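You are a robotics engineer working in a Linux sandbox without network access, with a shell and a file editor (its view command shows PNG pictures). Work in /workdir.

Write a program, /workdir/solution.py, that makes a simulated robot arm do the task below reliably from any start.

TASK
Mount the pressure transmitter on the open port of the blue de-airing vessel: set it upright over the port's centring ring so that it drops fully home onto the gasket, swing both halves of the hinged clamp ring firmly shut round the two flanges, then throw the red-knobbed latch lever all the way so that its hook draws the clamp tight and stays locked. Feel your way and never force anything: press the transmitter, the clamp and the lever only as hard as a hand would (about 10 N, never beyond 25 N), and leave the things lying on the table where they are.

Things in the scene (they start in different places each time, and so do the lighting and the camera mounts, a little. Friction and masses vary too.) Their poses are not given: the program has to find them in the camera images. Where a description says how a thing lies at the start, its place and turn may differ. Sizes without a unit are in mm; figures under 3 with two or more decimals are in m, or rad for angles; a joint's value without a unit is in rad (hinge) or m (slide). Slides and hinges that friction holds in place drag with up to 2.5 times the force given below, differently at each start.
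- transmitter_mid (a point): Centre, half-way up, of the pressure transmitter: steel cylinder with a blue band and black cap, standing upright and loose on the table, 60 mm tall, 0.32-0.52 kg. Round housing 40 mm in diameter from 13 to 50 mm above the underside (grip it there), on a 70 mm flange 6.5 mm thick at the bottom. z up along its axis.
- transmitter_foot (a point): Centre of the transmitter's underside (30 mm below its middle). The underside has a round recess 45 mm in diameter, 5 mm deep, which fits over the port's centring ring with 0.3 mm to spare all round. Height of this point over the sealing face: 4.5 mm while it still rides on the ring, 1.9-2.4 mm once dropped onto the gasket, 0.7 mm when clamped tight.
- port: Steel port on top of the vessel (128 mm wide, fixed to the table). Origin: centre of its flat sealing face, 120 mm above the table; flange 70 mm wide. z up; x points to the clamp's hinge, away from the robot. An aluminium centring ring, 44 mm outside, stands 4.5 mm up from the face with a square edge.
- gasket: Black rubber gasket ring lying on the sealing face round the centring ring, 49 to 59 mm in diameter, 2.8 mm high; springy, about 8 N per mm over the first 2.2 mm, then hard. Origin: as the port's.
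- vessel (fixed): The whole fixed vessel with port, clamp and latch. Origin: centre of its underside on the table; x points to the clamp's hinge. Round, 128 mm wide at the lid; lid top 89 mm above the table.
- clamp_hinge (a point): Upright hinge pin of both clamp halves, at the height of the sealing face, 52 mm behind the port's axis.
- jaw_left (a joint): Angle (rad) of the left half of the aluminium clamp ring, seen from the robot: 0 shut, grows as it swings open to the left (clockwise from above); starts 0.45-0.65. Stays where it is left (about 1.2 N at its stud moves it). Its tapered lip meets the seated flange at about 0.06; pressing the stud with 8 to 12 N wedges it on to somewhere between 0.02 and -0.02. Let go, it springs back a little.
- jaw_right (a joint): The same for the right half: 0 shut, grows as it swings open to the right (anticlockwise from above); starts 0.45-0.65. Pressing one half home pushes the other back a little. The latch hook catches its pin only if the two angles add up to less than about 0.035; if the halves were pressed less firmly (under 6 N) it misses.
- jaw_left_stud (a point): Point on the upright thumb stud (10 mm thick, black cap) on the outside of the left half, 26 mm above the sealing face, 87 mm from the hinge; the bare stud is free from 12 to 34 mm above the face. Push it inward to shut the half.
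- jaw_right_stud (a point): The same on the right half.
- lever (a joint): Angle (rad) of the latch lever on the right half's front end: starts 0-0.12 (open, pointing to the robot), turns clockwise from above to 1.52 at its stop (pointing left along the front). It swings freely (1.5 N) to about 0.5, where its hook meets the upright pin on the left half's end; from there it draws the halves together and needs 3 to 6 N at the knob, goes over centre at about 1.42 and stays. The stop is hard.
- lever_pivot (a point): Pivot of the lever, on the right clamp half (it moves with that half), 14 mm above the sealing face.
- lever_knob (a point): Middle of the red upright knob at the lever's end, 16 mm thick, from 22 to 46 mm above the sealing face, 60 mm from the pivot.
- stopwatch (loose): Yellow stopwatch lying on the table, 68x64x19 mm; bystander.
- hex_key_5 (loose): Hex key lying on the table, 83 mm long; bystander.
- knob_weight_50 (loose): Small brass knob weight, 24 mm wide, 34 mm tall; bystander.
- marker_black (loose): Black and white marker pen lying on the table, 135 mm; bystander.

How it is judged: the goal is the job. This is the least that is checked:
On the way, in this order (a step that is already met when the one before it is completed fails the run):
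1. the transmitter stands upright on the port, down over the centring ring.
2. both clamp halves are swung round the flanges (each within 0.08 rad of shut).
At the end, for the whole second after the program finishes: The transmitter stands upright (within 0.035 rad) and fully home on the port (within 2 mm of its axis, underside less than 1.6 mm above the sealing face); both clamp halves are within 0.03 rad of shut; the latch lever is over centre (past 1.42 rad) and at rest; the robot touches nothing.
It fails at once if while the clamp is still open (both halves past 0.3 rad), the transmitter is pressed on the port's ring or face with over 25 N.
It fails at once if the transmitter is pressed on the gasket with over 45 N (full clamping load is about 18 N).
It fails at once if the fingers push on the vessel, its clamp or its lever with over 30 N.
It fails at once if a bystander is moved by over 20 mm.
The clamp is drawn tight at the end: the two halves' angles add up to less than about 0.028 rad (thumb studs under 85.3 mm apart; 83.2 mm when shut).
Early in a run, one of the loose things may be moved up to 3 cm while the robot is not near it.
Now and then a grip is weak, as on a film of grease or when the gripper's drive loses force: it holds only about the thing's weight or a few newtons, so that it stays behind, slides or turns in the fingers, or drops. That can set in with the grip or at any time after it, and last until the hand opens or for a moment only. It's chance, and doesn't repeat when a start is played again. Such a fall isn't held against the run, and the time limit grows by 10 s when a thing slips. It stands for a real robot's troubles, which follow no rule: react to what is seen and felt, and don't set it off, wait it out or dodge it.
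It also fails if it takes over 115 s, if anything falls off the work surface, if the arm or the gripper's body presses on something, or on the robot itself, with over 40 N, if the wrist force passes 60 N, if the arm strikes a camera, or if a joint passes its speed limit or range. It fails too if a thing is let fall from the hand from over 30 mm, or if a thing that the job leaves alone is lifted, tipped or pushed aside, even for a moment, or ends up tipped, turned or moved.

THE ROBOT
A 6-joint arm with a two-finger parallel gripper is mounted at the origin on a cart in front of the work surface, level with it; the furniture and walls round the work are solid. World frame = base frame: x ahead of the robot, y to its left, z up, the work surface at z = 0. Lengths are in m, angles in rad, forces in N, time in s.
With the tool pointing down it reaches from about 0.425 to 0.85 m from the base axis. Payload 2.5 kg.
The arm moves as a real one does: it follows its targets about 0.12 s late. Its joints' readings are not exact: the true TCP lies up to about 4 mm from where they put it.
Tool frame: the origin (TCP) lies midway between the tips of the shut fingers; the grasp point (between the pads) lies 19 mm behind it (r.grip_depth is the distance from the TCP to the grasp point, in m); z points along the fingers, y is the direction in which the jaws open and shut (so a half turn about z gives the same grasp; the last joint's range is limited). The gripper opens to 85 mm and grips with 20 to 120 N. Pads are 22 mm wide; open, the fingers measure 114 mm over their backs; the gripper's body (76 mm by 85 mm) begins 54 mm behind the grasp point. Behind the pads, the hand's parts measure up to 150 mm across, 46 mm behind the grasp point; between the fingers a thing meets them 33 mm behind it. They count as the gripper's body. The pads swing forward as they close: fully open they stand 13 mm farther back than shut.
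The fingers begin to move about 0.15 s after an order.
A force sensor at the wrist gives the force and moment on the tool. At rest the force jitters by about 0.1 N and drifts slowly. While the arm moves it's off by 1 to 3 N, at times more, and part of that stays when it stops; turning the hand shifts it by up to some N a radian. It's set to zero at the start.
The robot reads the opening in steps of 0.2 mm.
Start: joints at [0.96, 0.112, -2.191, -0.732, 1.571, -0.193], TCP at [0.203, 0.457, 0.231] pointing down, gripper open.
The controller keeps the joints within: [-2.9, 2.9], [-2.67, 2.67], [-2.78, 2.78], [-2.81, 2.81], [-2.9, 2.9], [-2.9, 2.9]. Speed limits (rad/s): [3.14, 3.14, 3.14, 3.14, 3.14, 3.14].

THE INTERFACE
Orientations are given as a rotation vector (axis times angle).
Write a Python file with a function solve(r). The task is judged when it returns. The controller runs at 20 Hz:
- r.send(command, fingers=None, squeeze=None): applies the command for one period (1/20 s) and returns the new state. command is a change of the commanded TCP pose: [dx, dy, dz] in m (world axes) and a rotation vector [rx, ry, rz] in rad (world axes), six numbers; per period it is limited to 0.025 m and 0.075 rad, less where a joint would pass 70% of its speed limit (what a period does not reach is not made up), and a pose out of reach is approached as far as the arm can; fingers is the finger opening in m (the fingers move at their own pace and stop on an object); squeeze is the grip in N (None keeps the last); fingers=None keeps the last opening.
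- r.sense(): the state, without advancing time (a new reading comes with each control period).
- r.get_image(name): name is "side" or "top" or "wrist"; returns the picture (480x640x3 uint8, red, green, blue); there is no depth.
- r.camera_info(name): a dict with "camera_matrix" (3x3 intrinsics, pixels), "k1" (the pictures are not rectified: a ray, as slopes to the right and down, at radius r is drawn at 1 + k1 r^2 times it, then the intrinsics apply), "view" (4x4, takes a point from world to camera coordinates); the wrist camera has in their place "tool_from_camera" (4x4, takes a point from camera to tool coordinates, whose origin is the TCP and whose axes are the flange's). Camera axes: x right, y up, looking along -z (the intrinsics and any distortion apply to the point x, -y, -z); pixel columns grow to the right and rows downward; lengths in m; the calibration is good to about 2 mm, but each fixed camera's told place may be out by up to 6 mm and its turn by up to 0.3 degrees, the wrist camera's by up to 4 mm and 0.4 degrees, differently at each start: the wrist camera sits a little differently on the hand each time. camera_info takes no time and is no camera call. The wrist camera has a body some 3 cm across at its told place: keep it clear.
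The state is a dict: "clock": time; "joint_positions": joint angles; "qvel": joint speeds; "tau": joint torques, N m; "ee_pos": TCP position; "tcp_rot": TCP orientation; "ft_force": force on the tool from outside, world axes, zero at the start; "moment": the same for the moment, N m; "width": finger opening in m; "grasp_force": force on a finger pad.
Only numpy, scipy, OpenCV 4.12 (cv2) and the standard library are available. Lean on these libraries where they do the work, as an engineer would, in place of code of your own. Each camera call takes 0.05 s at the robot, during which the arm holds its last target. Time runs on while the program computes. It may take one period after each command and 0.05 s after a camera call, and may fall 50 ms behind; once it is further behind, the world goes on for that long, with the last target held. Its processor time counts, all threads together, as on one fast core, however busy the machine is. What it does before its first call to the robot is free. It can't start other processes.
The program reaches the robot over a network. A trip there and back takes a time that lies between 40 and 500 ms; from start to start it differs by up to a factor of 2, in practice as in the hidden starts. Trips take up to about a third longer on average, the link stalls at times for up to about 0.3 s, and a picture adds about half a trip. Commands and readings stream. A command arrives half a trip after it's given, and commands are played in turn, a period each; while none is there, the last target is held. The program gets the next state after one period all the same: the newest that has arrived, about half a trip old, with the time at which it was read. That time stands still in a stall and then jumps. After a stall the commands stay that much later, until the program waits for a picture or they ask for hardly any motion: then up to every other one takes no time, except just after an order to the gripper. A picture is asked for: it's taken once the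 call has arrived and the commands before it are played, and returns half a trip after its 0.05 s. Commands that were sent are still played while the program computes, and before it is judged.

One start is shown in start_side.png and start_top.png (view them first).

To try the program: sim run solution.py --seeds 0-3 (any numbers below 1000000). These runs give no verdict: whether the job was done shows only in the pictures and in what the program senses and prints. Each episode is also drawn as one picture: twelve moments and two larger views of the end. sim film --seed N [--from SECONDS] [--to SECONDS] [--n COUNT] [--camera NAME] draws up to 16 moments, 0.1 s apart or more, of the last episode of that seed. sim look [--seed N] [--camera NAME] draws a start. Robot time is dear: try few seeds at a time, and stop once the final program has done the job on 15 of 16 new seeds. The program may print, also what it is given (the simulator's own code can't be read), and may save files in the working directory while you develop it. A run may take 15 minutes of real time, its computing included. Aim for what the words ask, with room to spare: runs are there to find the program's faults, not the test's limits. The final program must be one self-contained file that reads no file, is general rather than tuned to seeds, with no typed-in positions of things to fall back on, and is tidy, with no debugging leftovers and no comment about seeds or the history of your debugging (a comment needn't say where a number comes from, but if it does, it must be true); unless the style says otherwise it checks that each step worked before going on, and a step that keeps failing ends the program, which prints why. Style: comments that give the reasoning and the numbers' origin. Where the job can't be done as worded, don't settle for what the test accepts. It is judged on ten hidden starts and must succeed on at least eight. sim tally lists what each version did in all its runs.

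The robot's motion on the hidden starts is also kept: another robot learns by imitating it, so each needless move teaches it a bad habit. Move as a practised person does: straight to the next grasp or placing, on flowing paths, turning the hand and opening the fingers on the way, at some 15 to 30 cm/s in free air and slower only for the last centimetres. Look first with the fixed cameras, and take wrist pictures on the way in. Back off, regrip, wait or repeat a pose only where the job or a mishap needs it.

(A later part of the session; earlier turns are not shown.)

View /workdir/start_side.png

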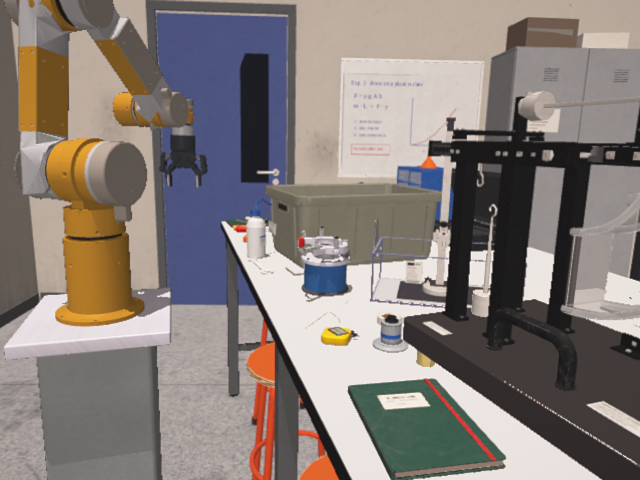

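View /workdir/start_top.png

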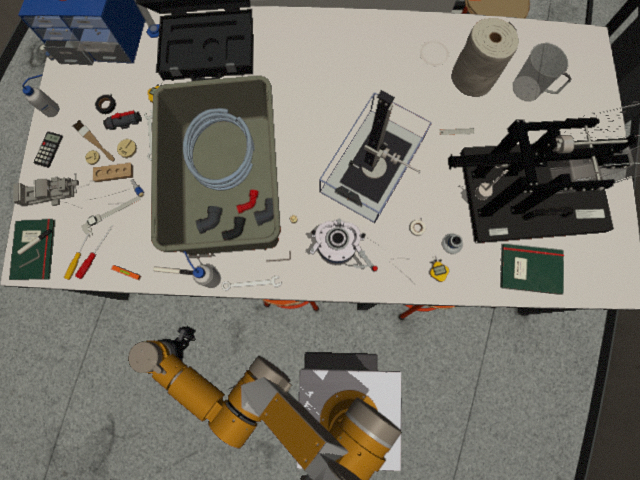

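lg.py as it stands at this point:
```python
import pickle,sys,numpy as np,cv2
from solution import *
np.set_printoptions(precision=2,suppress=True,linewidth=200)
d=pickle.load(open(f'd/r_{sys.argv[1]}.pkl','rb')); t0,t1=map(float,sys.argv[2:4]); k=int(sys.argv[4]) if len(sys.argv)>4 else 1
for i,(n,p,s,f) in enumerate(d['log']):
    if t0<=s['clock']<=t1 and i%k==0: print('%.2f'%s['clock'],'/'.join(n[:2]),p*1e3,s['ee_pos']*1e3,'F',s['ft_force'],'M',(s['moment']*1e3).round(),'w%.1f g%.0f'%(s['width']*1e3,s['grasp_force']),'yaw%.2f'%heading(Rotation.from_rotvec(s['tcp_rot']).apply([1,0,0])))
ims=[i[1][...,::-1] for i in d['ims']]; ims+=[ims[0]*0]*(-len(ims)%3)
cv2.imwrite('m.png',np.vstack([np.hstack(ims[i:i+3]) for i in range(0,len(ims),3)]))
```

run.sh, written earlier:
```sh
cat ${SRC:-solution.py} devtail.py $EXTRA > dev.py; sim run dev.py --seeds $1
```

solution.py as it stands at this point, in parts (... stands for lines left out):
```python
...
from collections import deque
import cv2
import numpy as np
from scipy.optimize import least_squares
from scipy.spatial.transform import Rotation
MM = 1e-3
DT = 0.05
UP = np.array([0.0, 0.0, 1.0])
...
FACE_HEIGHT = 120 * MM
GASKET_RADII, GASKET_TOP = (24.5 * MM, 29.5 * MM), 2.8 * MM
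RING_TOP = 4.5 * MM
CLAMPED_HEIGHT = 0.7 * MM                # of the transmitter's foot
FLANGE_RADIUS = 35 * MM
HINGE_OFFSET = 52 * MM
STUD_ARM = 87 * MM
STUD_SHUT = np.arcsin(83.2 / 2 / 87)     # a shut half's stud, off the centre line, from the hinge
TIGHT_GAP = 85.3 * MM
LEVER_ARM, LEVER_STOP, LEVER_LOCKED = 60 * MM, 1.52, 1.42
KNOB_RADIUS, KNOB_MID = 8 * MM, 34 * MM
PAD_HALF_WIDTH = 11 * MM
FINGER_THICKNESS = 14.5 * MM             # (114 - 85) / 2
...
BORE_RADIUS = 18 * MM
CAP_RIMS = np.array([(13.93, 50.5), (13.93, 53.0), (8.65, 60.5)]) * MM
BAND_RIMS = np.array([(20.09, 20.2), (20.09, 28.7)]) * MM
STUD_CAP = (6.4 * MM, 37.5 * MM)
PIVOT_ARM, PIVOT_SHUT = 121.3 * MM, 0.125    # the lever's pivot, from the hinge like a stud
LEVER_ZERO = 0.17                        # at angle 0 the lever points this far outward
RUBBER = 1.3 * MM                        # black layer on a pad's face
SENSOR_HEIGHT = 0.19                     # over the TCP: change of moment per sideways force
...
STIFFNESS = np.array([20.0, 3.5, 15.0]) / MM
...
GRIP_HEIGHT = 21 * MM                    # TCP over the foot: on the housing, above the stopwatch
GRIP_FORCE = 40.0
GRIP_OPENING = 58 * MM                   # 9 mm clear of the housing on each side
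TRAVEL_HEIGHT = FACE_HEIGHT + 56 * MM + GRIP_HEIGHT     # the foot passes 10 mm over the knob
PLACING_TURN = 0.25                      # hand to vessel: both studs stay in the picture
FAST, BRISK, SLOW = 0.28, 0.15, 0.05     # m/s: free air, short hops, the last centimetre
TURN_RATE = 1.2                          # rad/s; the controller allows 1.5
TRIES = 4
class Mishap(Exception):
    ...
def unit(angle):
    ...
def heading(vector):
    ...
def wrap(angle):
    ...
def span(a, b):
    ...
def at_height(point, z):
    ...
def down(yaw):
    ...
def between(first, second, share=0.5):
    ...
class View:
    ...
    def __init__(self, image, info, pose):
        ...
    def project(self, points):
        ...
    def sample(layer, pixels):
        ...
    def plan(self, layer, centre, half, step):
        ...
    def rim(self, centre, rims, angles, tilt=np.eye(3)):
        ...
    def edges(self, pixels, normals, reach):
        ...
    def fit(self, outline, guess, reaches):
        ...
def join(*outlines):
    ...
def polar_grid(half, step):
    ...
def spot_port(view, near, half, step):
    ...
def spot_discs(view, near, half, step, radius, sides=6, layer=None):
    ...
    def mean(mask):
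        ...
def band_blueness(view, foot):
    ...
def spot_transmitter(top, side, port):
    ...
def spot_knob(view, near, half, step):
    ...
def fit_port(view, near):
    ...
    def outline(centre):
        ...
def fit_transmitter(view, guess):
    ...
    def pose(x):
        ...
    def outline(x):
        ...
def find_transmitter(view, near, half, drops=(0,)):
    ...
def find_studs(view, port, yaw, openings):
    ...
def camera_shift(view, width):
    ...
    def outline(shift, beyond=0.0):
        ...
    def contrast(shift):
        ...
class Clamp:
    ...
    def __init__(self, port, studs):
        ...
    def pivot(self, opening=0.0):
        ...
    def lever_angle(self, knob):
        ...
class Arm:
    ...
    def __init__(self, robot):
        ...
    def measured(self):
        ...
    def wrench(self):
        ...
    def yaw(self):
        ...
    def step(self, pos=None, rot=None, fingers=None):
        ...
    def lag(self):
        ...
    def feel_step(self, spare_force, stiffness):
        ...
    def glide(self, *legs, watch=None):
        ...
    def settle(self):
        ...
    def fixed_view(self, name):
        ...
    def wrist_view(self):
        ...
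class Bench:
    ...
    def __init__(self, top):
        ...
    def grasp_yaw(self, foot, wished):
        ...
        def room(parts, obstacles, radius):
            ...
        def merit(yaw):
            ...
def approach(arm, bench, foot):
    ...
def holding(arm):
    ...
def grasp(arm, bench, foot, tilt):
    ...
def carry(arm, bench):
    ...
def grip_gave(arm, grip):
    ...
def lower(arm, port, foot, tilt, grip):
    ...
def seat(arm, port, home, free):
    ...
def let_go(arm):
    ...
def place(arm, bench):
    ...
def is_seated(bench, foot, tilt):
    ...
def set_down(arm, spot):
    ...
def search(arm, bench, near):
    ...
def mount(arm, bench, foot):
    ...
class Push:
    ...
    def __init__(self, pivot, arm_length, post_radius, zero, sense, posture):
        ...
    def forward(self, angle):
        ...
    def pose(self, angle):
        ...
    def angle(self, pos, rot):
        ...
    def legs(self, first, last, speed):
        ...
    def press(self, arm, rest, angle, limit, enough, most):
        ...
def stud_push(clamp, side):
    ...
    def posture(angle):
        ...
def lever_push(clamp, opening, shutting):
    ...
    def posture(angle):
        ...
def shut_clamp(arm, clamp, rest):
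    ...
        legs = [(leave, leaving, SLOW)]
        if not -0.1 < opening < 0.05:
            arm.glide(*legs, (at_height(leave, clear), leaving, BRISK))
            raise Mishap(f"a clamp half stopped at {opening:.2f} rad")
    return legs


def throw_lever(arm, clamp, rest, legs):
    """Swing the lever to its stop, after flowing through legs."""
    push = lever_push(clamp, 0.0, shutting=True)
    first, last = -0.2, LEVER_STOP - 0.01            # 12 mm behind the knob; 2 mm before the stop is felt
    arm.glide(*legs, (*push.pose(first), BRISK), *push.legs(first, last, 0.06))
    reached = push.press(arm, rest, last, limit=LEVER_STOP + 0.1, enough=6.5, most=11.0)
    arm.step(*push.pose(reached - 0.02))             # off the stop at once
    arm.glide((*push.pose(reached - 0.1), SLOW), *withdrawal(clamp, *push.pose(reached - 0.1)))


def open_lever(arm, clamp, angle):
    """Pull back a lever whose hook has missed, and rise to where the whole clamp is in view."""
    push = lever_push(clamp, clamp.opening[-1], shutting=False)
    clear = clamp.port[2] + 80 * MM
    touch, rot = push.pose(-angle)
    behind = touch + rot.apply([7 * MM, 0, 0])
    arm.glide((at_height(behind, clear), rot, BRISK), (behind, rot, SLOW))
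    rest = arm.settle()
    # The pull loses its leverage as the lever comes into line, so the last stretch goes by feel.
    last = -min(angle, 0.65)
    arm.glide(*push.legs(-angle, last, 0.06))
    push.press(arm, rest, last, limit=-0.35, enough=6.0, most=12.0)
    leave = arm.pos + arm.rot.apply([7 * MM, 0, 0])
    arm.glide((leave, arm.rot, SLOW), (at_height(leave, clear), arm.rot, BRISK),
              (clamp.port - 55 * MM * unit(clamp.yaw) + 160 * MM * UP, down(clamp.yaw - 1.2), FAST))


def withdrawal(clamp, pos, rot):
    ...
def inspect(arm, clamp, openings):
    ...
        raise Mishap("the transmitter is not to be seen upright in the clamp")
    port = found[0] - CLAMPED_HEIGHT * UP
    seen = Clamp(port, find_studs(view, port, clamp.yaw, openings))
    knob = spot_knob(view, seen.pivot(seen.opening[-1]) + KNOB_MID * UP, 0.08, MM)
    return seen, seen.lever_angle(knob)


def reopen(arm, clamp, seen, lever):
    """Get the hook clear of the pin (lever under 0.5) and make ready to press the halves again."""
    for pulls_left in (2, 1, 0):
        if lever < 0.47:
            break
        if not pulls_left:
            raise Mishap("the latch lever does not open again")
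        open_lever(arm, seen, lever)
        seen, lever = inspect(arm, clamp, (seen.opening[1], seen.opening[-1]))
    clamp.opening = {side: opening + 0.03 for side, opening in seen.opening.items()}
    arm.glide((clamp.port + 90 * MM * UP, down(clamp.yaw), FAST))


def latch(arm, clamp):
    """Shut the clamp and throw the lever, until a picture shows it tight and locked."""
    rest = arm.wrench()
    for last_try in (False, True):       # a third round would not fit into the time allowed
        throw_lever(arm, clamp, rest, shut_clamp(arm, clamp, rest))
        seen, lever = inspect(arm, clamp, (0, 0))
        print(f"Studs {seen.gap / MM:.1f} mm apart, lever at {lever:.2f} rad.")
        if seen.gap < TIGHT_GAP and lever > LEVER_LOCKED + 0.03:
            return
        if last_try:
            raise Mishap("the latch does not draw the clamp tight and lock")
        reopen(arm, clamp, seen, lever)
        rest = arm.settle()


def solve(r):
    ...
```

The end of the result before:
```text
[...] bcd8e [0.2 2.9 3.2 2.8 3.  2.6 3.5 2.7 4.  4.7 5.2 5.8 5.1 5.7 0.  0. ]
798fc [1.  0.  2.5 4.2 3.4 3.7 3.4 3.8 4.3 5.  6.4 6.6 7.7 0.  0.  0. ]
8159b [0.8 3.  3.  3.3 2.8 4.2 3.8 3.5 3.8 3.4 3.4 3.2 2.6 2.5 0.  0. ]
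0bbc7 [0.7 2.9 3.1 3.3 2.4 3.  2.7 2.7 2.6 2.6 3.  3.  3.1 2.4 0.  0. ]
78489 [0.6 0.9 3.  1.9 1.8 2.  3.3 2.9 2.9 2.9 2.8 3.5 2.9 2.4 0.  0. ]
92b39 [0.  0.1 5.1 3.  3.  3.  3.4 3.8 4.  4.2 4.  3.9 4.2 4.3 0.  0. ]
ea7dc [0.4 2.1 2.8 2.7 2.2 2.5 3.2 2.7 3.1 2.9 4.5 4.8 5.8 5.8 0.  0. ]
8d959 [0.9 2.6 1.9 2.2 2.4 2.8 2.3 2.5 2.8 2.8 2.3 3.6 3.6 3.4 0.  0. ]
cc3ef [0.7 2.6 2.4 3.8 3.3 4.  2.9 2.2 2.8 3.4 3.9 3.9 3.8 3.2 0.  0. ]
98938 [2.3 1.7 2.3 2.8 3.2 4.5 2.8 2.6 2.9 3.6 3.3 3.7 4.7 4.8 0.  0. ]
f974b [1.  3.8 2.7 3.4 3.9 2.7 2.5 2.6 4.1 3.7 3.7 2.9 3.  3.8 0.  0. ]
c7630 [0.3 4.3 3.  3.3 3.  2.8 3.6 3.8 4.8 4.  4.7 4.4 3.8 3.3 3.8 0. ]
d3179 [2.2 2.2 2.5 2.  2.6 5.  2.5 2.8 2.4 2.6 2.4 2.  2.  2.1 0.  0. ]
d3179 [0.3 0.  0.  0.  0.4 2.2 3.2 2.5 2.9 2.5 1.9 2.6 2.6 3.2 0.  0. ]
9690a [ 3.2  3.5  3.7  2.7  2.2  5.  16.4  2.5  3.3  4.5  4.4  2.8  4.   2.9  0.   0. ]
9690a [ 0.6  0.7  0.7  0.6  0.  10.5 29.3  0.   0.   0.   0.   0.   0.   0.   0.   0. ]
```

```bash
cd /workdir && python3 - <<'E'
s=open('solution.py').read()
a=s.index('def throw_lever('); b=s.index('def open_lever(')
s=s[:a]+'''def throw_lever(arm, clamp, rest, legs):
    """Swing the lever to its stop, after flowing through legs; or leave it if its hook butts."""
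    push = lever_push(clamp, 0.0, shutting=True)
    first, last = -0.2, LEVER_STOP - 0.01            # 12 mm behind the knob; 2 mm before the stop is felt

    def butts():
        """Where the hook passes the pin, a good throw takes up to 5 N."""
        angle = push.angle(*arm.measured())
        return 0.3 < angle < 0.7 and -(arm.wrench() - rest)[:3] @ unit(push.forward(angle)) > 7

    # A hook that butts on the pin builds up about 2.5 N per mm, so 6 mm a lag keeps it under 25 N.
    creep = 6 * MM / (arm.lag() * DT)
    if arm.glide(*legs, (*push.pose(first), BRISK), *push.legs(first, 0.38, 0.06), *push.legs(0.38, 0.64, creep),
                 *push.legs(0.64, last, 0.06), watch=butts):
        reached = push.press(arm, rest, last, limit=LEVER_STOP + 0.1, enough=6.5, most=11.0)
    else:
        reached = 0.45
    arm.step(*push.pose(reached - 0.02))             # the load off at once
    arm.glide((*push.pose(reached - 0.1), SLOW), *withdrawal(clamp, *push.pose(reached - 0.1)))


'''+s[b:]
s=s.replace("limit=-0.35, enough=6.0, most=12.0","limit=-0.3, enough=6.0, most=16.0")
a=s.index('def reopen('); b=s.index('def latch(')
s=s[:a]+'''def reopen(arm, clamp, seen, lever):
    """Get the hook clear of the pin and make ready to press the halves again."""
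    if lever > 0.35:
        open_lever(arm, seen, lever)
        seen, lever = inspect(arm, clamp, (seen.opening[1], seen.opening[-1]))
    if lever > 0.5:
        raise Mishap("the latch lever does not open again")
    clamp.opening = {side: opening + 0.03 for side, opening in seen.opening.items()}
    arm.glide((clamp.port + 90 * MM * UP, down(clamp.yaw), FAST))


'''+s[b:]
open('solution.py','w').write(s)
E
cat > inj_butt.py <<'E'
_sc=shut_clamp; _cnt=[0]
def shut_clamp(arm,clamp,rest):
    _cnt[0]+=1
    if _cnt[0]>1: return _sc(arm,clamp,rest)
    pl,pp=Push.legs,Push.press
    Push.legs=lambda s,a,b,v: pl(s,a,b-.055,v); Push.press=lambda s,arm,rest,a,**k:(arm.settle(),a-.05)[1]
    try: return _sc(arm,clamp,rest)
    finally: Push.legs,Push.press=pl,pp
_insp=inspect
def inspect(*a):
    o=_insp(*a); print('seen',o[0].opening,o[1]); return o
E
cat > inj_gap.py <<'E'
_tl=throw_lever
def throw_lever(arm,clamp,rest,legs):
    p,r,_=legs[0]; up=at_height(p,clamp.port[2]+80*MM)
    arm.glide(*legs,(up,r,BRISK),*withdrawal(clamp,up,down(clamp.yaw-1.4))[1:])
    for _ in range(1):
        s,l=inspect(arm,clamp,(0,0)); print('PRE gap %.1f sum %.3f'%(s.gap*1e3,s.opening[1]+s.opening[-1]),l)
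    return _tl(arm,clamp,rest,[(up,r,BRISK),(p,r,BRISK)])
E
EXTRA=inj_butt.py bash run.sh 13; EXTRA=inj_gap.py bash run.sh 14-17
```

```text
seed 13: ran (55.07 s, 0.86 s of it while the program computed)
  peaks (forces smoothed over 0.04 s; joint_speed as a share of its limit): {'wrist_N': 22.77, 'joint_speed': 0.41}
  printed:
    seen {1: np.float64(0.11358690031215846), -1: np.float64(-0.019518721444128473)} 0.38290638950997957
    Studs 90.3 mm apart, lever at 0.38 rad.
    seen {1: np.float64(0.10039671360921176), -1: np.float64(0.01575578637063002)} 0.34678415373095284
    seen {1: np.float64(-0.007788748145099222), -1: np.float64(-0.014552200849443309)} 1.4925716194392091
    Studs 81.5 mm apart, lever at 1.49 rad.
    Done: the transmitter is mounted and the clamp is locked.
      4.7 0.06 camera_shift [ 0.37 -2.04  0.  ]
      4.7 0.09 find_transmitter [ 447.13 -307.25    2.39] [0. 0. 0.]
      9.0 0.08 find_transmitter [436.07 -50.05 159.27] [0. 0. 0.]
      9.1 0.05 fit_port [483.45 -42.78 122.13]
     14.0 0.09 find_transmitter [483.39 -42.76 124.39] [0. 0. 0.]
     25.9 0.08 find_transmitter [484.09 -42.81 123.97] [0. 0. 0.]
     34.1 0.09 find_transmitter [483.65 -42.77 124.79] [0. 0. 0.]
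     53.5 0.08 find_transmitter [483.82 -43.05 123.8 ] [0. 0. 0.]
    - 6.7s 6N| grasp 1.6s 6N| carry 2.0s 9N| lower 1.1s 5N| seat 2.8s 5N| let_go 0.2s 2N| shut_clamp 11.2s 12N| throw_lever 10.1s 23N| open_lever 5.7s 12N| open_lever* 1.8s 11N| shut_clamp* 4.7s 11N| throw_lever* 2.4s 8N|
    seat end F [-0.64  0.66 -2.05] qmax [0.96 0.82 2.66 1.83 2.11 2.81]
    log 9690a
seed 13 drawn, picture: /workdir/pics/film_34_13.png
1 run
seed 14: stopped at 6.52 s: the force at the wrist passed 60 N (6.52 s, 0.39 s of it while the program computed)
  peaks (forces smoothed over 0.04 s; joint_speed as a share of its limit): {'wrist_N': 62.36, 'joint_speed': 0.23}
  printed:
      5.2 0.05 camera_shift [ 1.98 -1.08  0.  ]
      5.4 0.16 find_transmitter [ 511.17 -435.45    1.73] [0. 0. 0.]
    - 4.2s 2N| grasp 1.1s 2N|
    log f3e0a
seed 15: stopped at 6.22 s: the force at the wrist passed 60 N (6.22 s, 0.31 s of it while the program computed)
  peaks (forces smoothed over 0.04 s; joint_speed as a share of its limit): {'wrist_N': 65.03, 'joint_speed': 0.28}
  printed:
      4.9 0.05 camera_shift [2.31 5.37 0.  ]
      5.0 0.09 find_transmitter [ 477.8  -282.67    4.25] [0. 0. 0.]
    - 3.5s 4N| grasp 1.1s 2N|
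    log f46d5
seed 16: ran (35.63 s, 0.82 s of it while the program computed)
  peaks (forces smoothed over 0.04 s; joint_speed as a share of its limit): {'wrist_N': 10.89, 'joint_speed': 0.39}
  printed:
    PRE gap 83.3 sum 0.001 0.0012850367862422551
    Studs 83.2 mm apart, lever at 1.52 rad.
    Done: the transmitter is mounted and the clamp is locked.
      4.8 0.05 camera_shift [2.23 0.57 0.  ]
      4.9 0.11 find_transmitter [ 426.9  -309.86    3.26] [0. 0. 0.]
      9.4 0.10 find_transmitter [484.08   6.32 158.5 ] [0. 0. 0.]
      9.4 0.05 fit_port [538.72  20.41 122.66]
     14.7 0.09 find_transmitter [538.77  20.54 124.88] [0. 0. 0.]
     25.8 0.09 find_transmitter [540.03  20.73 124.48] [0. 0. 0.]
     34.1 0.07 find_transmitter [540.36  19.85 124.3 ] [0. 0. 0.]
    - 4.5s 6N| grasp 1.6s 5N| carry 2.3s 7N| lower 1.2s 5N| seat 3.1s 5N| let_go 0.2s 2N| shut_clamp 5.4s 11N| shut_clamp* 3.4s 10N| throw_lever 8.1s 11N| throw_lever* 1.5s 10N|
    seat end F [-1.21  0.34 -1.97] qmax [0.96 0.81 2.6  1.67 2.04 2.73]
    log 45fad
seed 17: ran (37.29 s, 0.94 s of it while the program computed)
  peaks (forces smoothed over 0.04 s; joint_speed as a share of its limit): {'wrist_N': 10.67, 'joint_speed': 0.38}
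  printed:
    PRE gap 83.1 sum -0.001 0.00737519482610427
    Studs 83.1 mm apart, lever at 1.52 rad.
    Done: the transmitter is mounted and the clamp is locked.
      5.1 0.05 camera_shift [-2.17  0.6   0.  ]
      5.3 0.10 find_transmitter [ 445.88 -376.89    3.2 ] [0. 0. 0.]
      9.8 0.13 find_transmitter [517.65 -83.87 159.01] [0. 0. 0.]
      9.8 0.06 fit_port [574.22 -87.76 122.82]
     15.4 0.09 find_transmitter [574.1  -87.63 125.22] [0. 0. 0.]
     27.0 0.09 find_transmitter [575.01 -87.68 124.61] [0. 0. 0.]
     35.8 0.09 find_transmitter [575.49 -88.23 124.84] [0. 0. 0.]
    - 4.7s 5N| grasp 1.6s 7N| carry 2.2s 7N| lower 1.2s 5N| seat 3.3s 4N| let_go 0.2s 2N| shut_clamp 5.5s 11N| shut_clamp* 3.8s 10N| throw_lever 8.2s 10N| throw_lever* 1.7s 8N|
    seat end F [-1.12  0.54 -1.56] qmax [0.96 0.85 2.46 1.52 2.1  2.71]
    log 6d1fb
seed 14 drawn, picture: /workdir/pics/film_38_14.png
seed 15 drawn, picture: /workdir/pics/film_38_15.png
seed 16 drawn, picture: /workdir/pics/film_38_16.png
seed 17 drawn, picture: /workdir/pics/film_38_17.png
4 run
```

View /workdir/pics/film_38_14.png

View /workdir/pics/film_38_15.png

```bash
cd /workdir && python3 lg.py f3e0a 4 7 2 | cut -c1-150; cp m.png m1.png; python3 lg.py f46d5 4 7 2 | cut -c1-150; python3 -c "
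import cv2,numpy as np
cv2.imwrite('m.png',np.vstack([cv2.imread('m1.png'),cv2.imread('m.png')]))"
```

View /workdir/m.png

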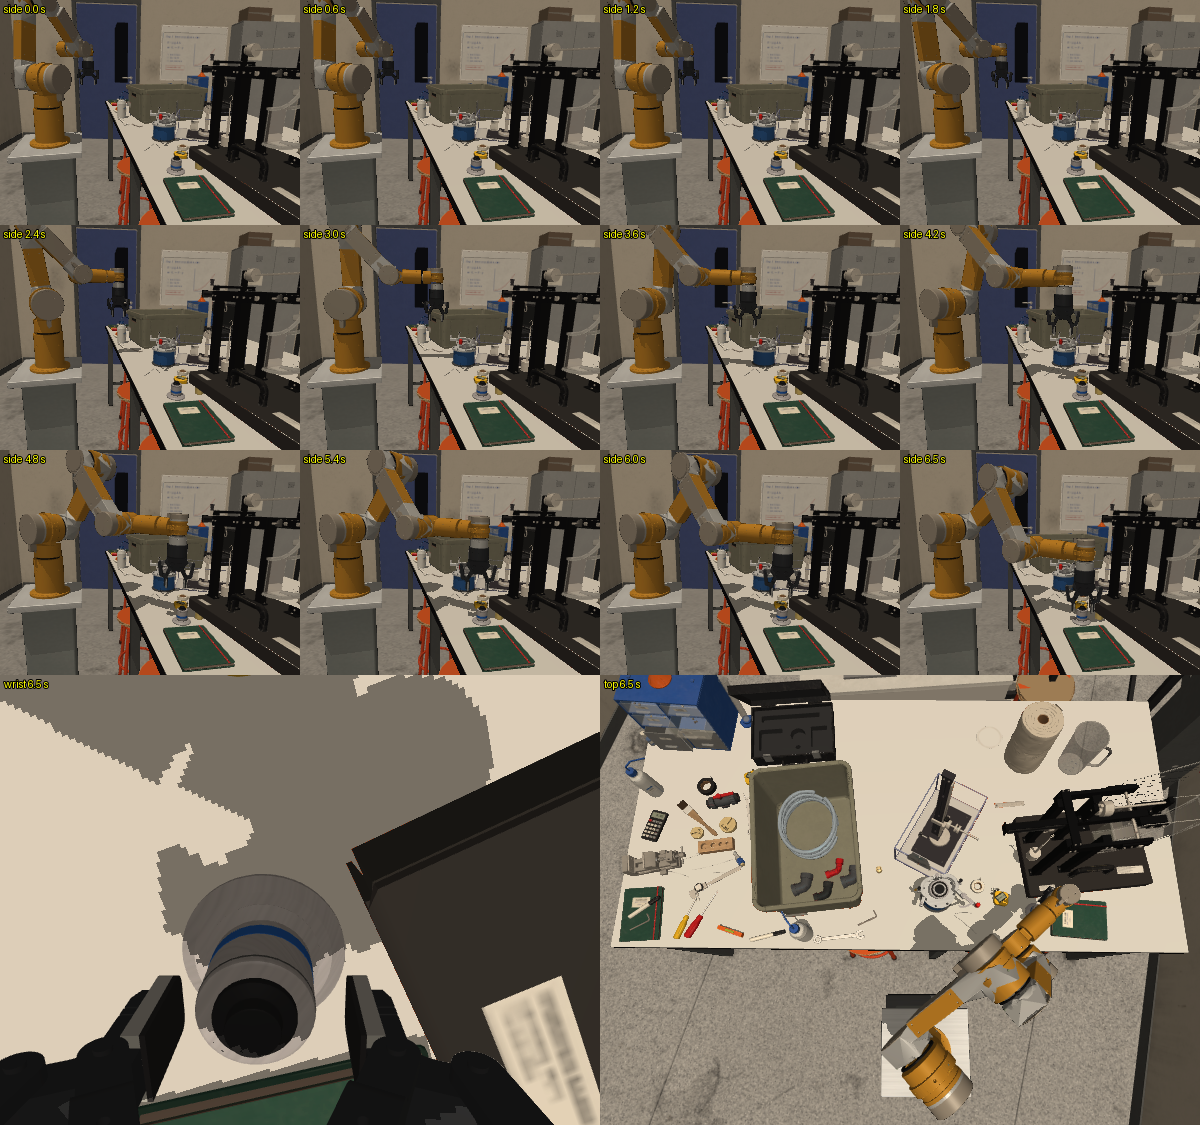

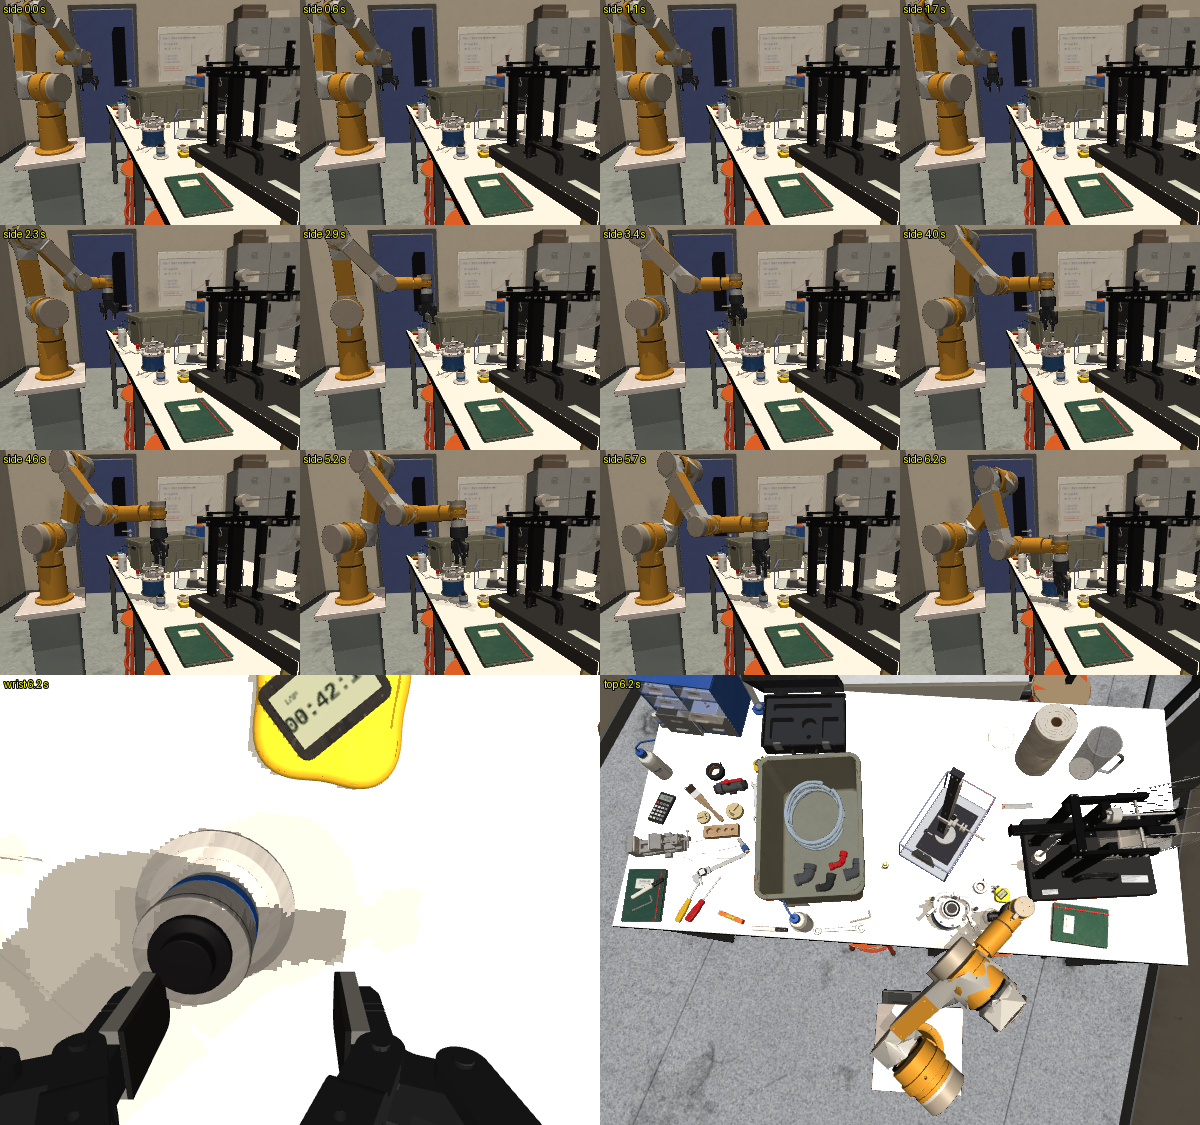

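```text
4.06 glide/approach [ 476.14 -348.59  197.77] [ 468.77 -258.36  206.  ] F [ 0.82  0.16 -0.46] M [ -9.  16. -14.] w58.0 g0 yaw1.13
4.14 glide/approach [ 479.03 -372.84  191.7 ] [ 471.01 -281.5   205.06] F [-1.37 -0.23 -0.36] M [-23.   9.   1.] w58.0 g0 yaw1.12
4.27 glide/approach [ 482.28 -389.47  174.69] [ 474.38 -316.22  203.62] F [-1.35  0.51  0.42] M [-19.  22.  -6.] w58.0 g0 yaw1.12
4.37 glide/approach [ 485.78 -400.87  150.17] [ 477.27 -343.77  202.12] F [-0.18  1.49 -0.02] M [-45.  22.  -8.] w58.0 g0 yaw1.12
4.47 glide/approach [ 489.11 -410.85  125.97] [ 480.36 -368.01  196.01] F [0.67 0.03 1.18] M [-83.  22.   4.] w58.0 g0 yaw1.12
4.57 glide/approach [ 491.31 -417.42  110.04] [ 483.3  -384.73  178.9 ] F [ 0.78 -0.35  1.62] M [-67.  23.   4.] w58.0 g0 yaw1.12
4.65 glide/approach [ 491.97 -419.4   105.24] [ 485.81 -394.31  158.51] F [ 0.36  0.08 -0.16] M [-43.  23.  -3.] w58.0 g0 yaw1.12
4.75 wrist_view/approach [ 492.  -419.5  105. ] [ 488.24 -403.51  132.97] F [ 0.56 -0.18 -0.16] M [-62.  26.  -2.] w58.0 g0 yaw1.12
4.82 wrist_view/approach [ 492.  -419.5  105. ] [ 489.28 -408.07  119.19] F [-0.62  0.48 -2.15] M [-65.   8.   0.] w58.0 g0 yaw1.12
4.95 wrist_view/approach [ 492.  -419.5  105. ] [ 490.98 -412.7   107.65] F [-0.25  0.2  -1.5 ] M [-46.  25.  -6.] w58.0 g0 yaw1.12
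5.47 glide/grasp [ 494.54 -416.27  109.86] [ 494.22 -415.93  111.36] F [-0.05 -0.08 -0.15] M [-33.  20.  -1.] w58.0 g0 yaw1.12
5.57 glide/grasp [ 497.5  -419.69  103.97] [ 494.25 -415.91  111.35] F [ 0.14 -0.11 -0.23] M [-20.  25.  11.] w58.0 g0 yaw1.12
5.65 glide/grasp [ 502.84 -425.85   93.27] [ 494.45 -415.85  111.44] F [-0.03  0.21 -0.6 ] M [-5. 16.  5.] w58.0 g0 yaw1.12
5.76 glide/grasp [ 508.   -431.8    80.94] [ 496.63 -417.69  112.08] F [-0.01  0.85  1.59] M [ 2. 37. 12.] w58.0 g0 yaw1.13
5.87 glide/grasp [ 510.69 -434.89   67.33] [ 498.85 -420.33  105.74] F [-1.3   1.43 -0.4 ] M [25. 90. -3.] w58.0 g0 yaw1.14
5.97 glide/grasp [ 511.17 -435.45   52.63] [ 503.95 -426.08   95.61] F [-0.63  0.23  0.25] M [-3. 26.  1.] w58.0 g0 yaw1.17
6.07 glide/grasp [ 511.17 -435.45   38.99] [ 508.18 -431.05   83.81] F [ 0.55 -0.32  0.66] M [-30.   0.  -3.] w58.0 g0 yaw1.20
6.16 glide/grasp [ 511.17 -435.45   29.55] [ 511.07 -434.33   71.32] F [ 0.22  0.13 -0.23] M [-30.  -9.  -8.] w58.0 g0 yaw1.21
6.28 glide/grasp [ 511.17 -435.45   24.76] [ 512.08 -435.49   54.15] F [-0.44  0.77 -0.38] M [-18.   4.  -1.] w58.0 g0 yaw1.22
6.37 glide/grasp [ 511.17 -435.45   22.98] [ 511.83 -435.26   41.1 ] F [-1.01  0.17 -0.65] M [-5.  1.  1.] w58.0 g0 yaw1.22
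4.02 glide/approach [ 476.01 -272.75  187.93] [ 462.55 -155.78  206.66] F [-0.78 -0.26  1.15] M [ 8. 11.  1.] w58.0 g0 yaw0.27
4.12 glide/approach [ 476.49 -276.4   181.34] [ 466.48 -183.69  205.9 ] F [-0.9   0.05  1.2 ] M [-17.  29.   7.] w58.0 g0 yaw0.23
4.19 glide/approach [ 476.5 -276.5  180. ] [ 469.09 -204.4   204.89] F [-1.12 -0.38 -0.47] M [ 2. 20.  4.] w58.0 g0 yaw0.20
4.28 wrist_view/approach [ 476.5 -276.5  180. ] [ 472.17 -227.4   203.9 ] F [ 0.21 -0.64  0.5 ] M [-22.  10.  -6.] w58.0 g0 yaw0.17
4.41 wrist_view/approach [ 476.5 -276.5  180. ] [ 475.81 -258.28  198.2 ] F [ 0.73 -2.32  1.38] M [-89.   9.  -6.] w58.0 g0 yaw0.13
5.03 glide/grasp [ 478.86 -272.67  186.36] [ 479.17 -272.44  186.92] F [0.18 0.09 0.45] M [ 5. 28.  3.] w58.0 g0 yaw0.11
5.10 glide/grasp [ 478.49 -276.18  181.07] [ 479.23 -272.47  186.97] F [-0.02  0.03  0.5 ] M [-10.  22.   7.] w58.0 g0 yaw0.11
5.22 glide/grasp [ 477.98 -280.99  163.63] [ 479.23 -272.48  186.8 ] F [ 0.19 -0.16  0.26] M [-1. 31. -4.] w58.0 g0 yaw0.11
5.33 glide/grasp [ 477.8  -282.67  137.21] [ 479.26 -272.54  186.63] F [0.01 0.09 0.5 ] M [10. 22. -8.] w58.0 g0 yaw0.11
5.43 glide/grasp [ 477.8  -282.67  109.41] [ 479.72 -274.52  185.01] F [-0.24  0.25  1.45] M [42. 10. 11.] w58.0 g0 yaw0.11
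5.52 glide/grasp [ 477.8  -282.67   84.59] [ 480.09 -278.8   178.17] F [-0.08  0.01  1.37] M [-14.  18.  -1.] w58.0 g0 yaw0.11
5.61 glide/grasp [ 477.8  -282.67   65.68] [ 480.02 -282.92  161.11] F [ 0.71 -1.37 -1.6 ] M [-39.   8.  -5.] w58.0 g0 yaw0.11
5.70 glide/grasp [ 477.8  -282.67   50.46] [ 480.25 -284.39  140.41] F [ 0.53 -0.55  1.63] M [ -3. -21.   3.] w58.0 g0 yaw0.11
5.82 glide/grasp [ 477.8  -282.67   37.9 ] [ 479.44 -284.2   107.81] F [-0.21 -0.59  0.13] M [12. -4.  8.] w58.0 g0 yaw0.11
5.86 glide/grasp [ 477.8  -282.67   30.09] [ 479.14 -283.99   96.71] F [-0.57 -0.42 -1.52] M [16. 12.  2.] w58.0 g0 yaw0.11
6.01 glide/grasp [ 477.8  -282.67   26.44] [ 478.56 -283.56   65.15] F [-0.34  0.66 -0.37] M [-8.  2.  3.] w58.0 g0 yaw0.11
```

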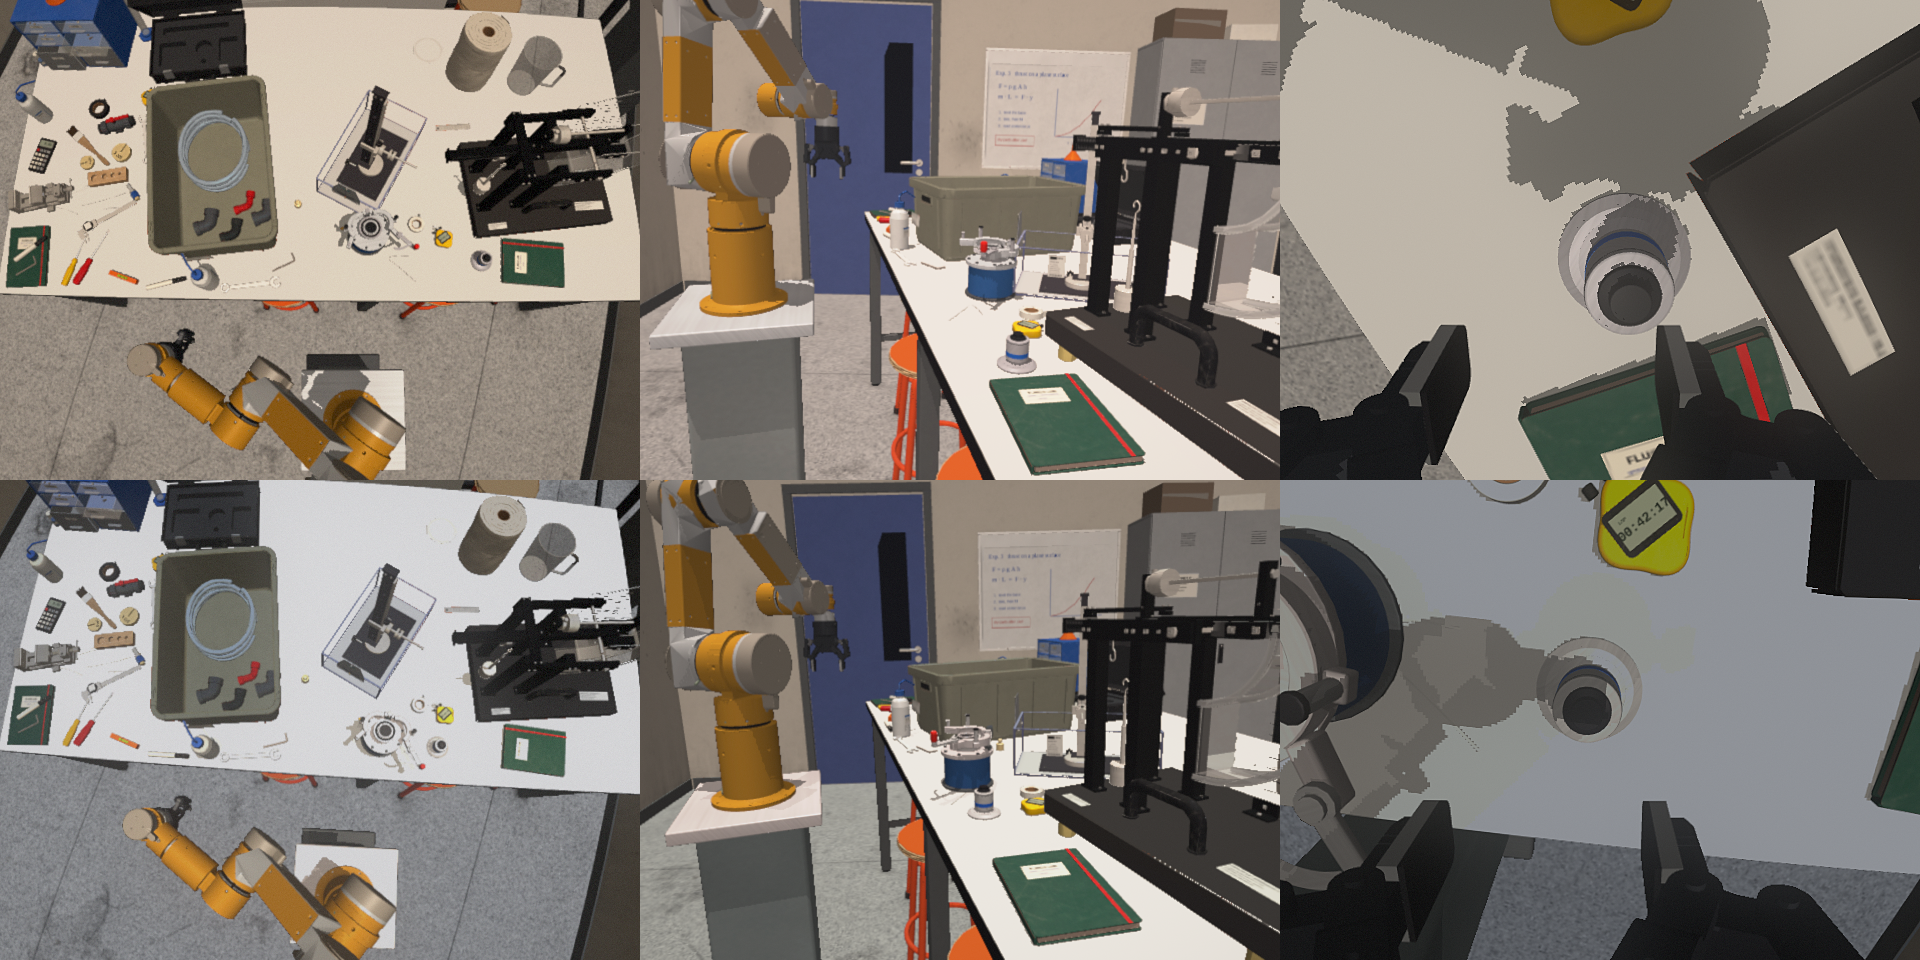

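```bash
cd /workdir && cat > cs.py <<'E'
import pickle,glob,os,numpy as np,cv2,sys
from solution import *
np.set_printoptions(precision=2,suppress=True,linewidth=200)
tiles=[]
for f in sorted(glob.glob('d/r_*.pkl'),key=os.path.getmtime):
    d=pickle.load(open(f,'rb'))
    if 'info' not in d: continue
    W=[i for i in d['ims'] if i[0]=='wrist']; info=d['info']['wrist']; m=np.array(info['tool_from_camera'])
    out=[camera_shift(View(w[1],info,m),w[2]['width'])[:2]*1e3 for w in W[:4]]
    print(f[4:9],m[:3,3]*1e3,' '.join('w%.0f %s'%(w[2]['width']*1e3,o) for w,o in zip(W,out)))
    tiles.append(cv2.putText(np.ascontiguousarray(np.uint8(255*(W[0][1][300:480,100:480,::-1]/255.)**.6)),f[4:9],(150,20),0,.6,(0,0,255),2))
tiles=tiles[-20:]
cv2.imwrite('m.png',np.vstack([np.hstack(tiles[i:i+5]) for i in range(0,20,5)]))
E
python3 cs.py; ls | head -80; ls pics | grep -c . 
```

View /workdir/m.png

```text
02252 [  79.31   13.73 -143.64] w58 [1.92 2.54] w38 [1.57 2.47] w58 [1.94 2.55] w0 [0. 0.]
8ac80 [  79.31   13.74 -143.65] w58 [-2.39 -1.04] w39 [-2.62 -1.13] w58 [-2.39 -1.05] w0 [0. 0.]
fd41c [  79.31   13.73 -143.64] w58 [ 0.04 -0.26] w38 [-0.27 -0.34] w58 [ 0.04 -0.26] w0 [0. 0.]
07538 [  79.31   13.73 -143.64] w58 [-0.24 -0.18] w38 [-0.53 -0.21] w58 [-0.22 -0.17] w0 [-13.22  -2.67]
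bcd8e [  79.31   13.74 -143.65] w58 [ 3.27 -0.59] w38 [ 2.89 -0.69] w58 [ 3.27 -0.59] w0 [0. 0.]
798fc [  79.31   13.73 -143.65] w58 [ 2.99 -2.68] w39 [ 2.65 -2.72] w58 [ 3.05 -2.68] w0 [0. 0.]
8159b [  79.31   13.74 -143.65] w58 [2.03 1.85] w39 [1.8  1.76] w58 [2.1  1.85] w0 [0. 0.]
0bbc7 [  79.31   13.73 -143.65] w58 [2.13 2.31] w39 [1.67 2.2 ] w58 [2.13 2.31] w0 [0. 0.]
78489 [  79.31   13.73 -143.64] w58 [3.05 0.53] w39 [2.67 0.39] w58 [3.07 0.53] w0 [0. 0.]
92b39 [  79.31   13.74 -143.64] w58 [ 1.02 -0.44] w39 [ 0.81 -0.52] w58 [ 1.02 -0.43] w0 [-12.19  -3.02]
ea7dc [  79.31   13.74 -143.65] w58 [ 0.32 -2.36] w39 [-0.07 -2.43] w58 [ 0.33 -2.37] w0 [0. 0.]
8d959 [  79.31   13.73 -143.64] w58 [0.54 1.03] w39 [0.33 0.99] w58 [0.54 1.03] w0 [0. 0.]
cc3ef [  79.31   13.73 -143.64] w58 [ 0.4  -1.32] w39 [ 0.12 -1.39] w58 [ 0.41 -1.32] w0 [0. 0.]
98938 [  79.31   13.74 -143.65] w58 [1.2  1.34] w39 [0.83 1.21] w58 [1.2  1.34] w0 [-11.13  -1.4 ]
ec991 [  79.31   13.73 -143.65] w58 [2.79 2.35] w58 [2.79 2.36] w39 [2.43 2.28] w58 [2.78 2.35]
f974b [  79.31   13.74 -143.65] w58 [ 3.55 -1.11] w39 [ 3.23 -1.19] w58 [ 3.55 -1.11] w39 [ 3.3  -1.18]
c7630 [  79.31   13.73 -143.65] w58 [-1.08  0.15] w58 [-1.07  0.17] w39 [-1.44  0.06] w58 [-1.08  0.16]
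d3179 [  79.32   13.73 -143.65] w58 [ 0.28 -1.69] w39 [-0.17 -1.77] w58 [ 0.28 -1.69] w0 [-13.19  -4.01]
9690a [  79.32   13.74 -143.65] w58 [ 0.37 -2.04] w39 [0. 0.] w58 [ 0.39 -2.04] w0 [-13.81  -4.48]
f3e0a [  79.31   13.73 -143.65] w58 [ 1.98 -1.08]
f46d5 [  79.31   13.73 -143.64] w58 [2.31 5.37]
45fad [  79.31   13.74 -143.64] w58 [2.23 0.57] w39 [1.91 0.5 ] w58 [2.23 0.58] w0 [-12.52  -2.36]
6d1fb [  79.31   13.74 -143.65] w58 [-2.17  0.6 ] w39 [-2.5   0.48] w58 [-2.18  0.6 ] w0 [0. 0.]
base.py
clr.py
clr2.py
clr3.py
cs.py
d
dev.py
devtail.py
ex2.py
ex2_body.py
ex3.py
explore.py
fk.py
geo.py
geo2.py
geo3.py
gf.py
hk.py
ikc.py
info.py
inj_aim.py
inj_back.py
inj_behind.py
inj_butt.py
inj_gap.py
inj_low.py
inj_port.py
inj_weak.py
lg.py
log.txt
m.png
m1.png
m2.png
o_23.txt
o_25.txt
o_27.txt
o_61.txt
o_78.txt
o_79.txt
off1.py
off2.py
off3.py
pics
run.sh
sol_v18.py
solution.py
start_side.png
start_top.png
t1.py
t2.py
t3.py
t4.py
t5.py
vis.py
97
```

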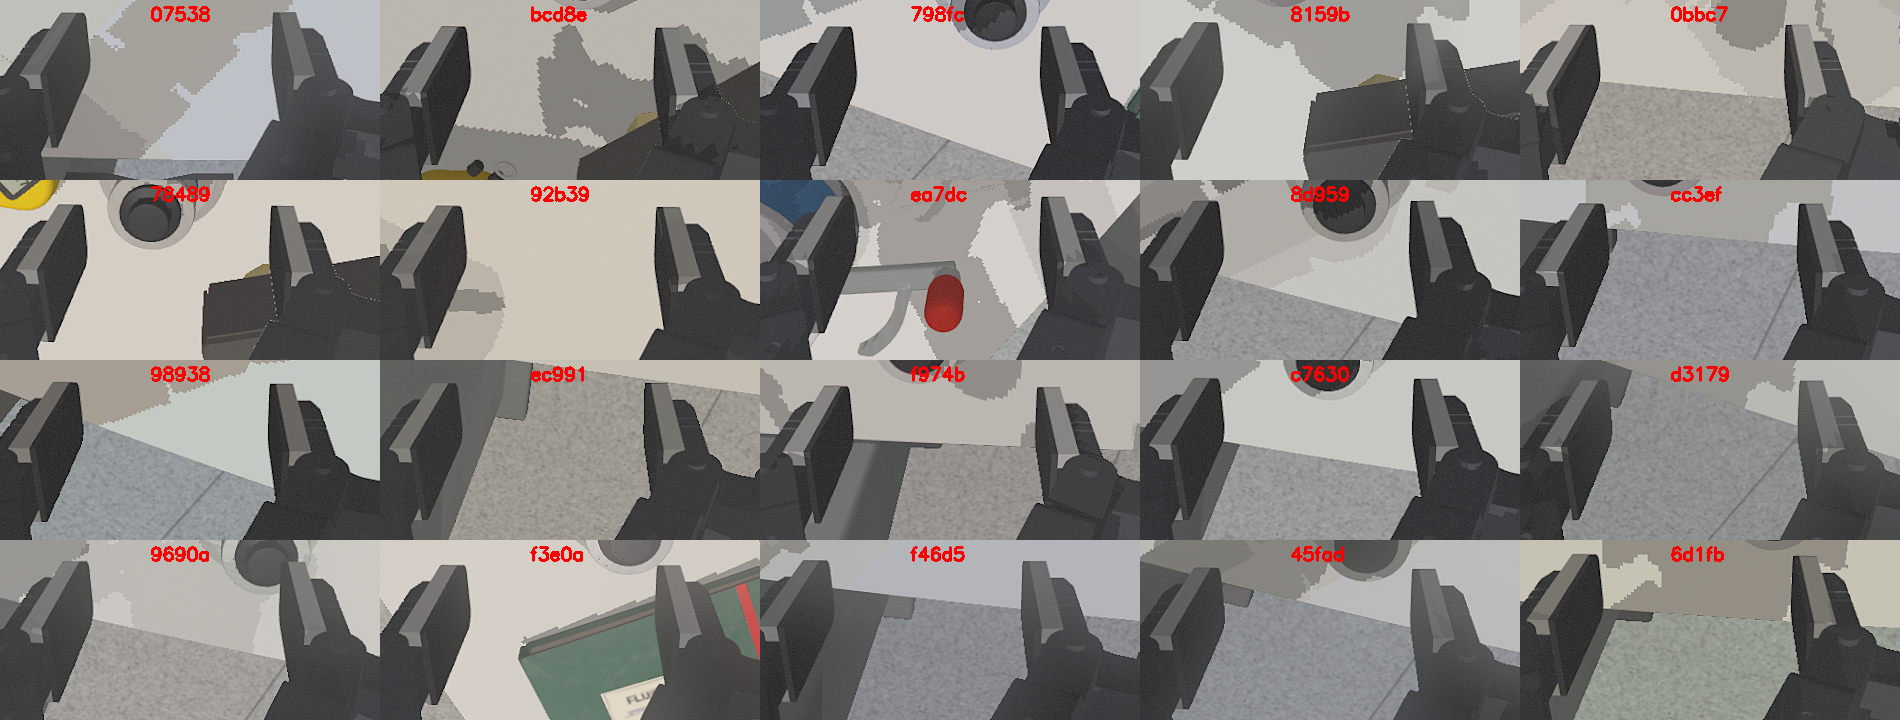

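```bash
cd /workdir && sim film --seed 15 --from 4.6 --to 6.2 --n 16 --camera wrist
```

```text
picture: /workdir/pics/part_6_15.png
```

View /workdir/pics/part_6_15.png

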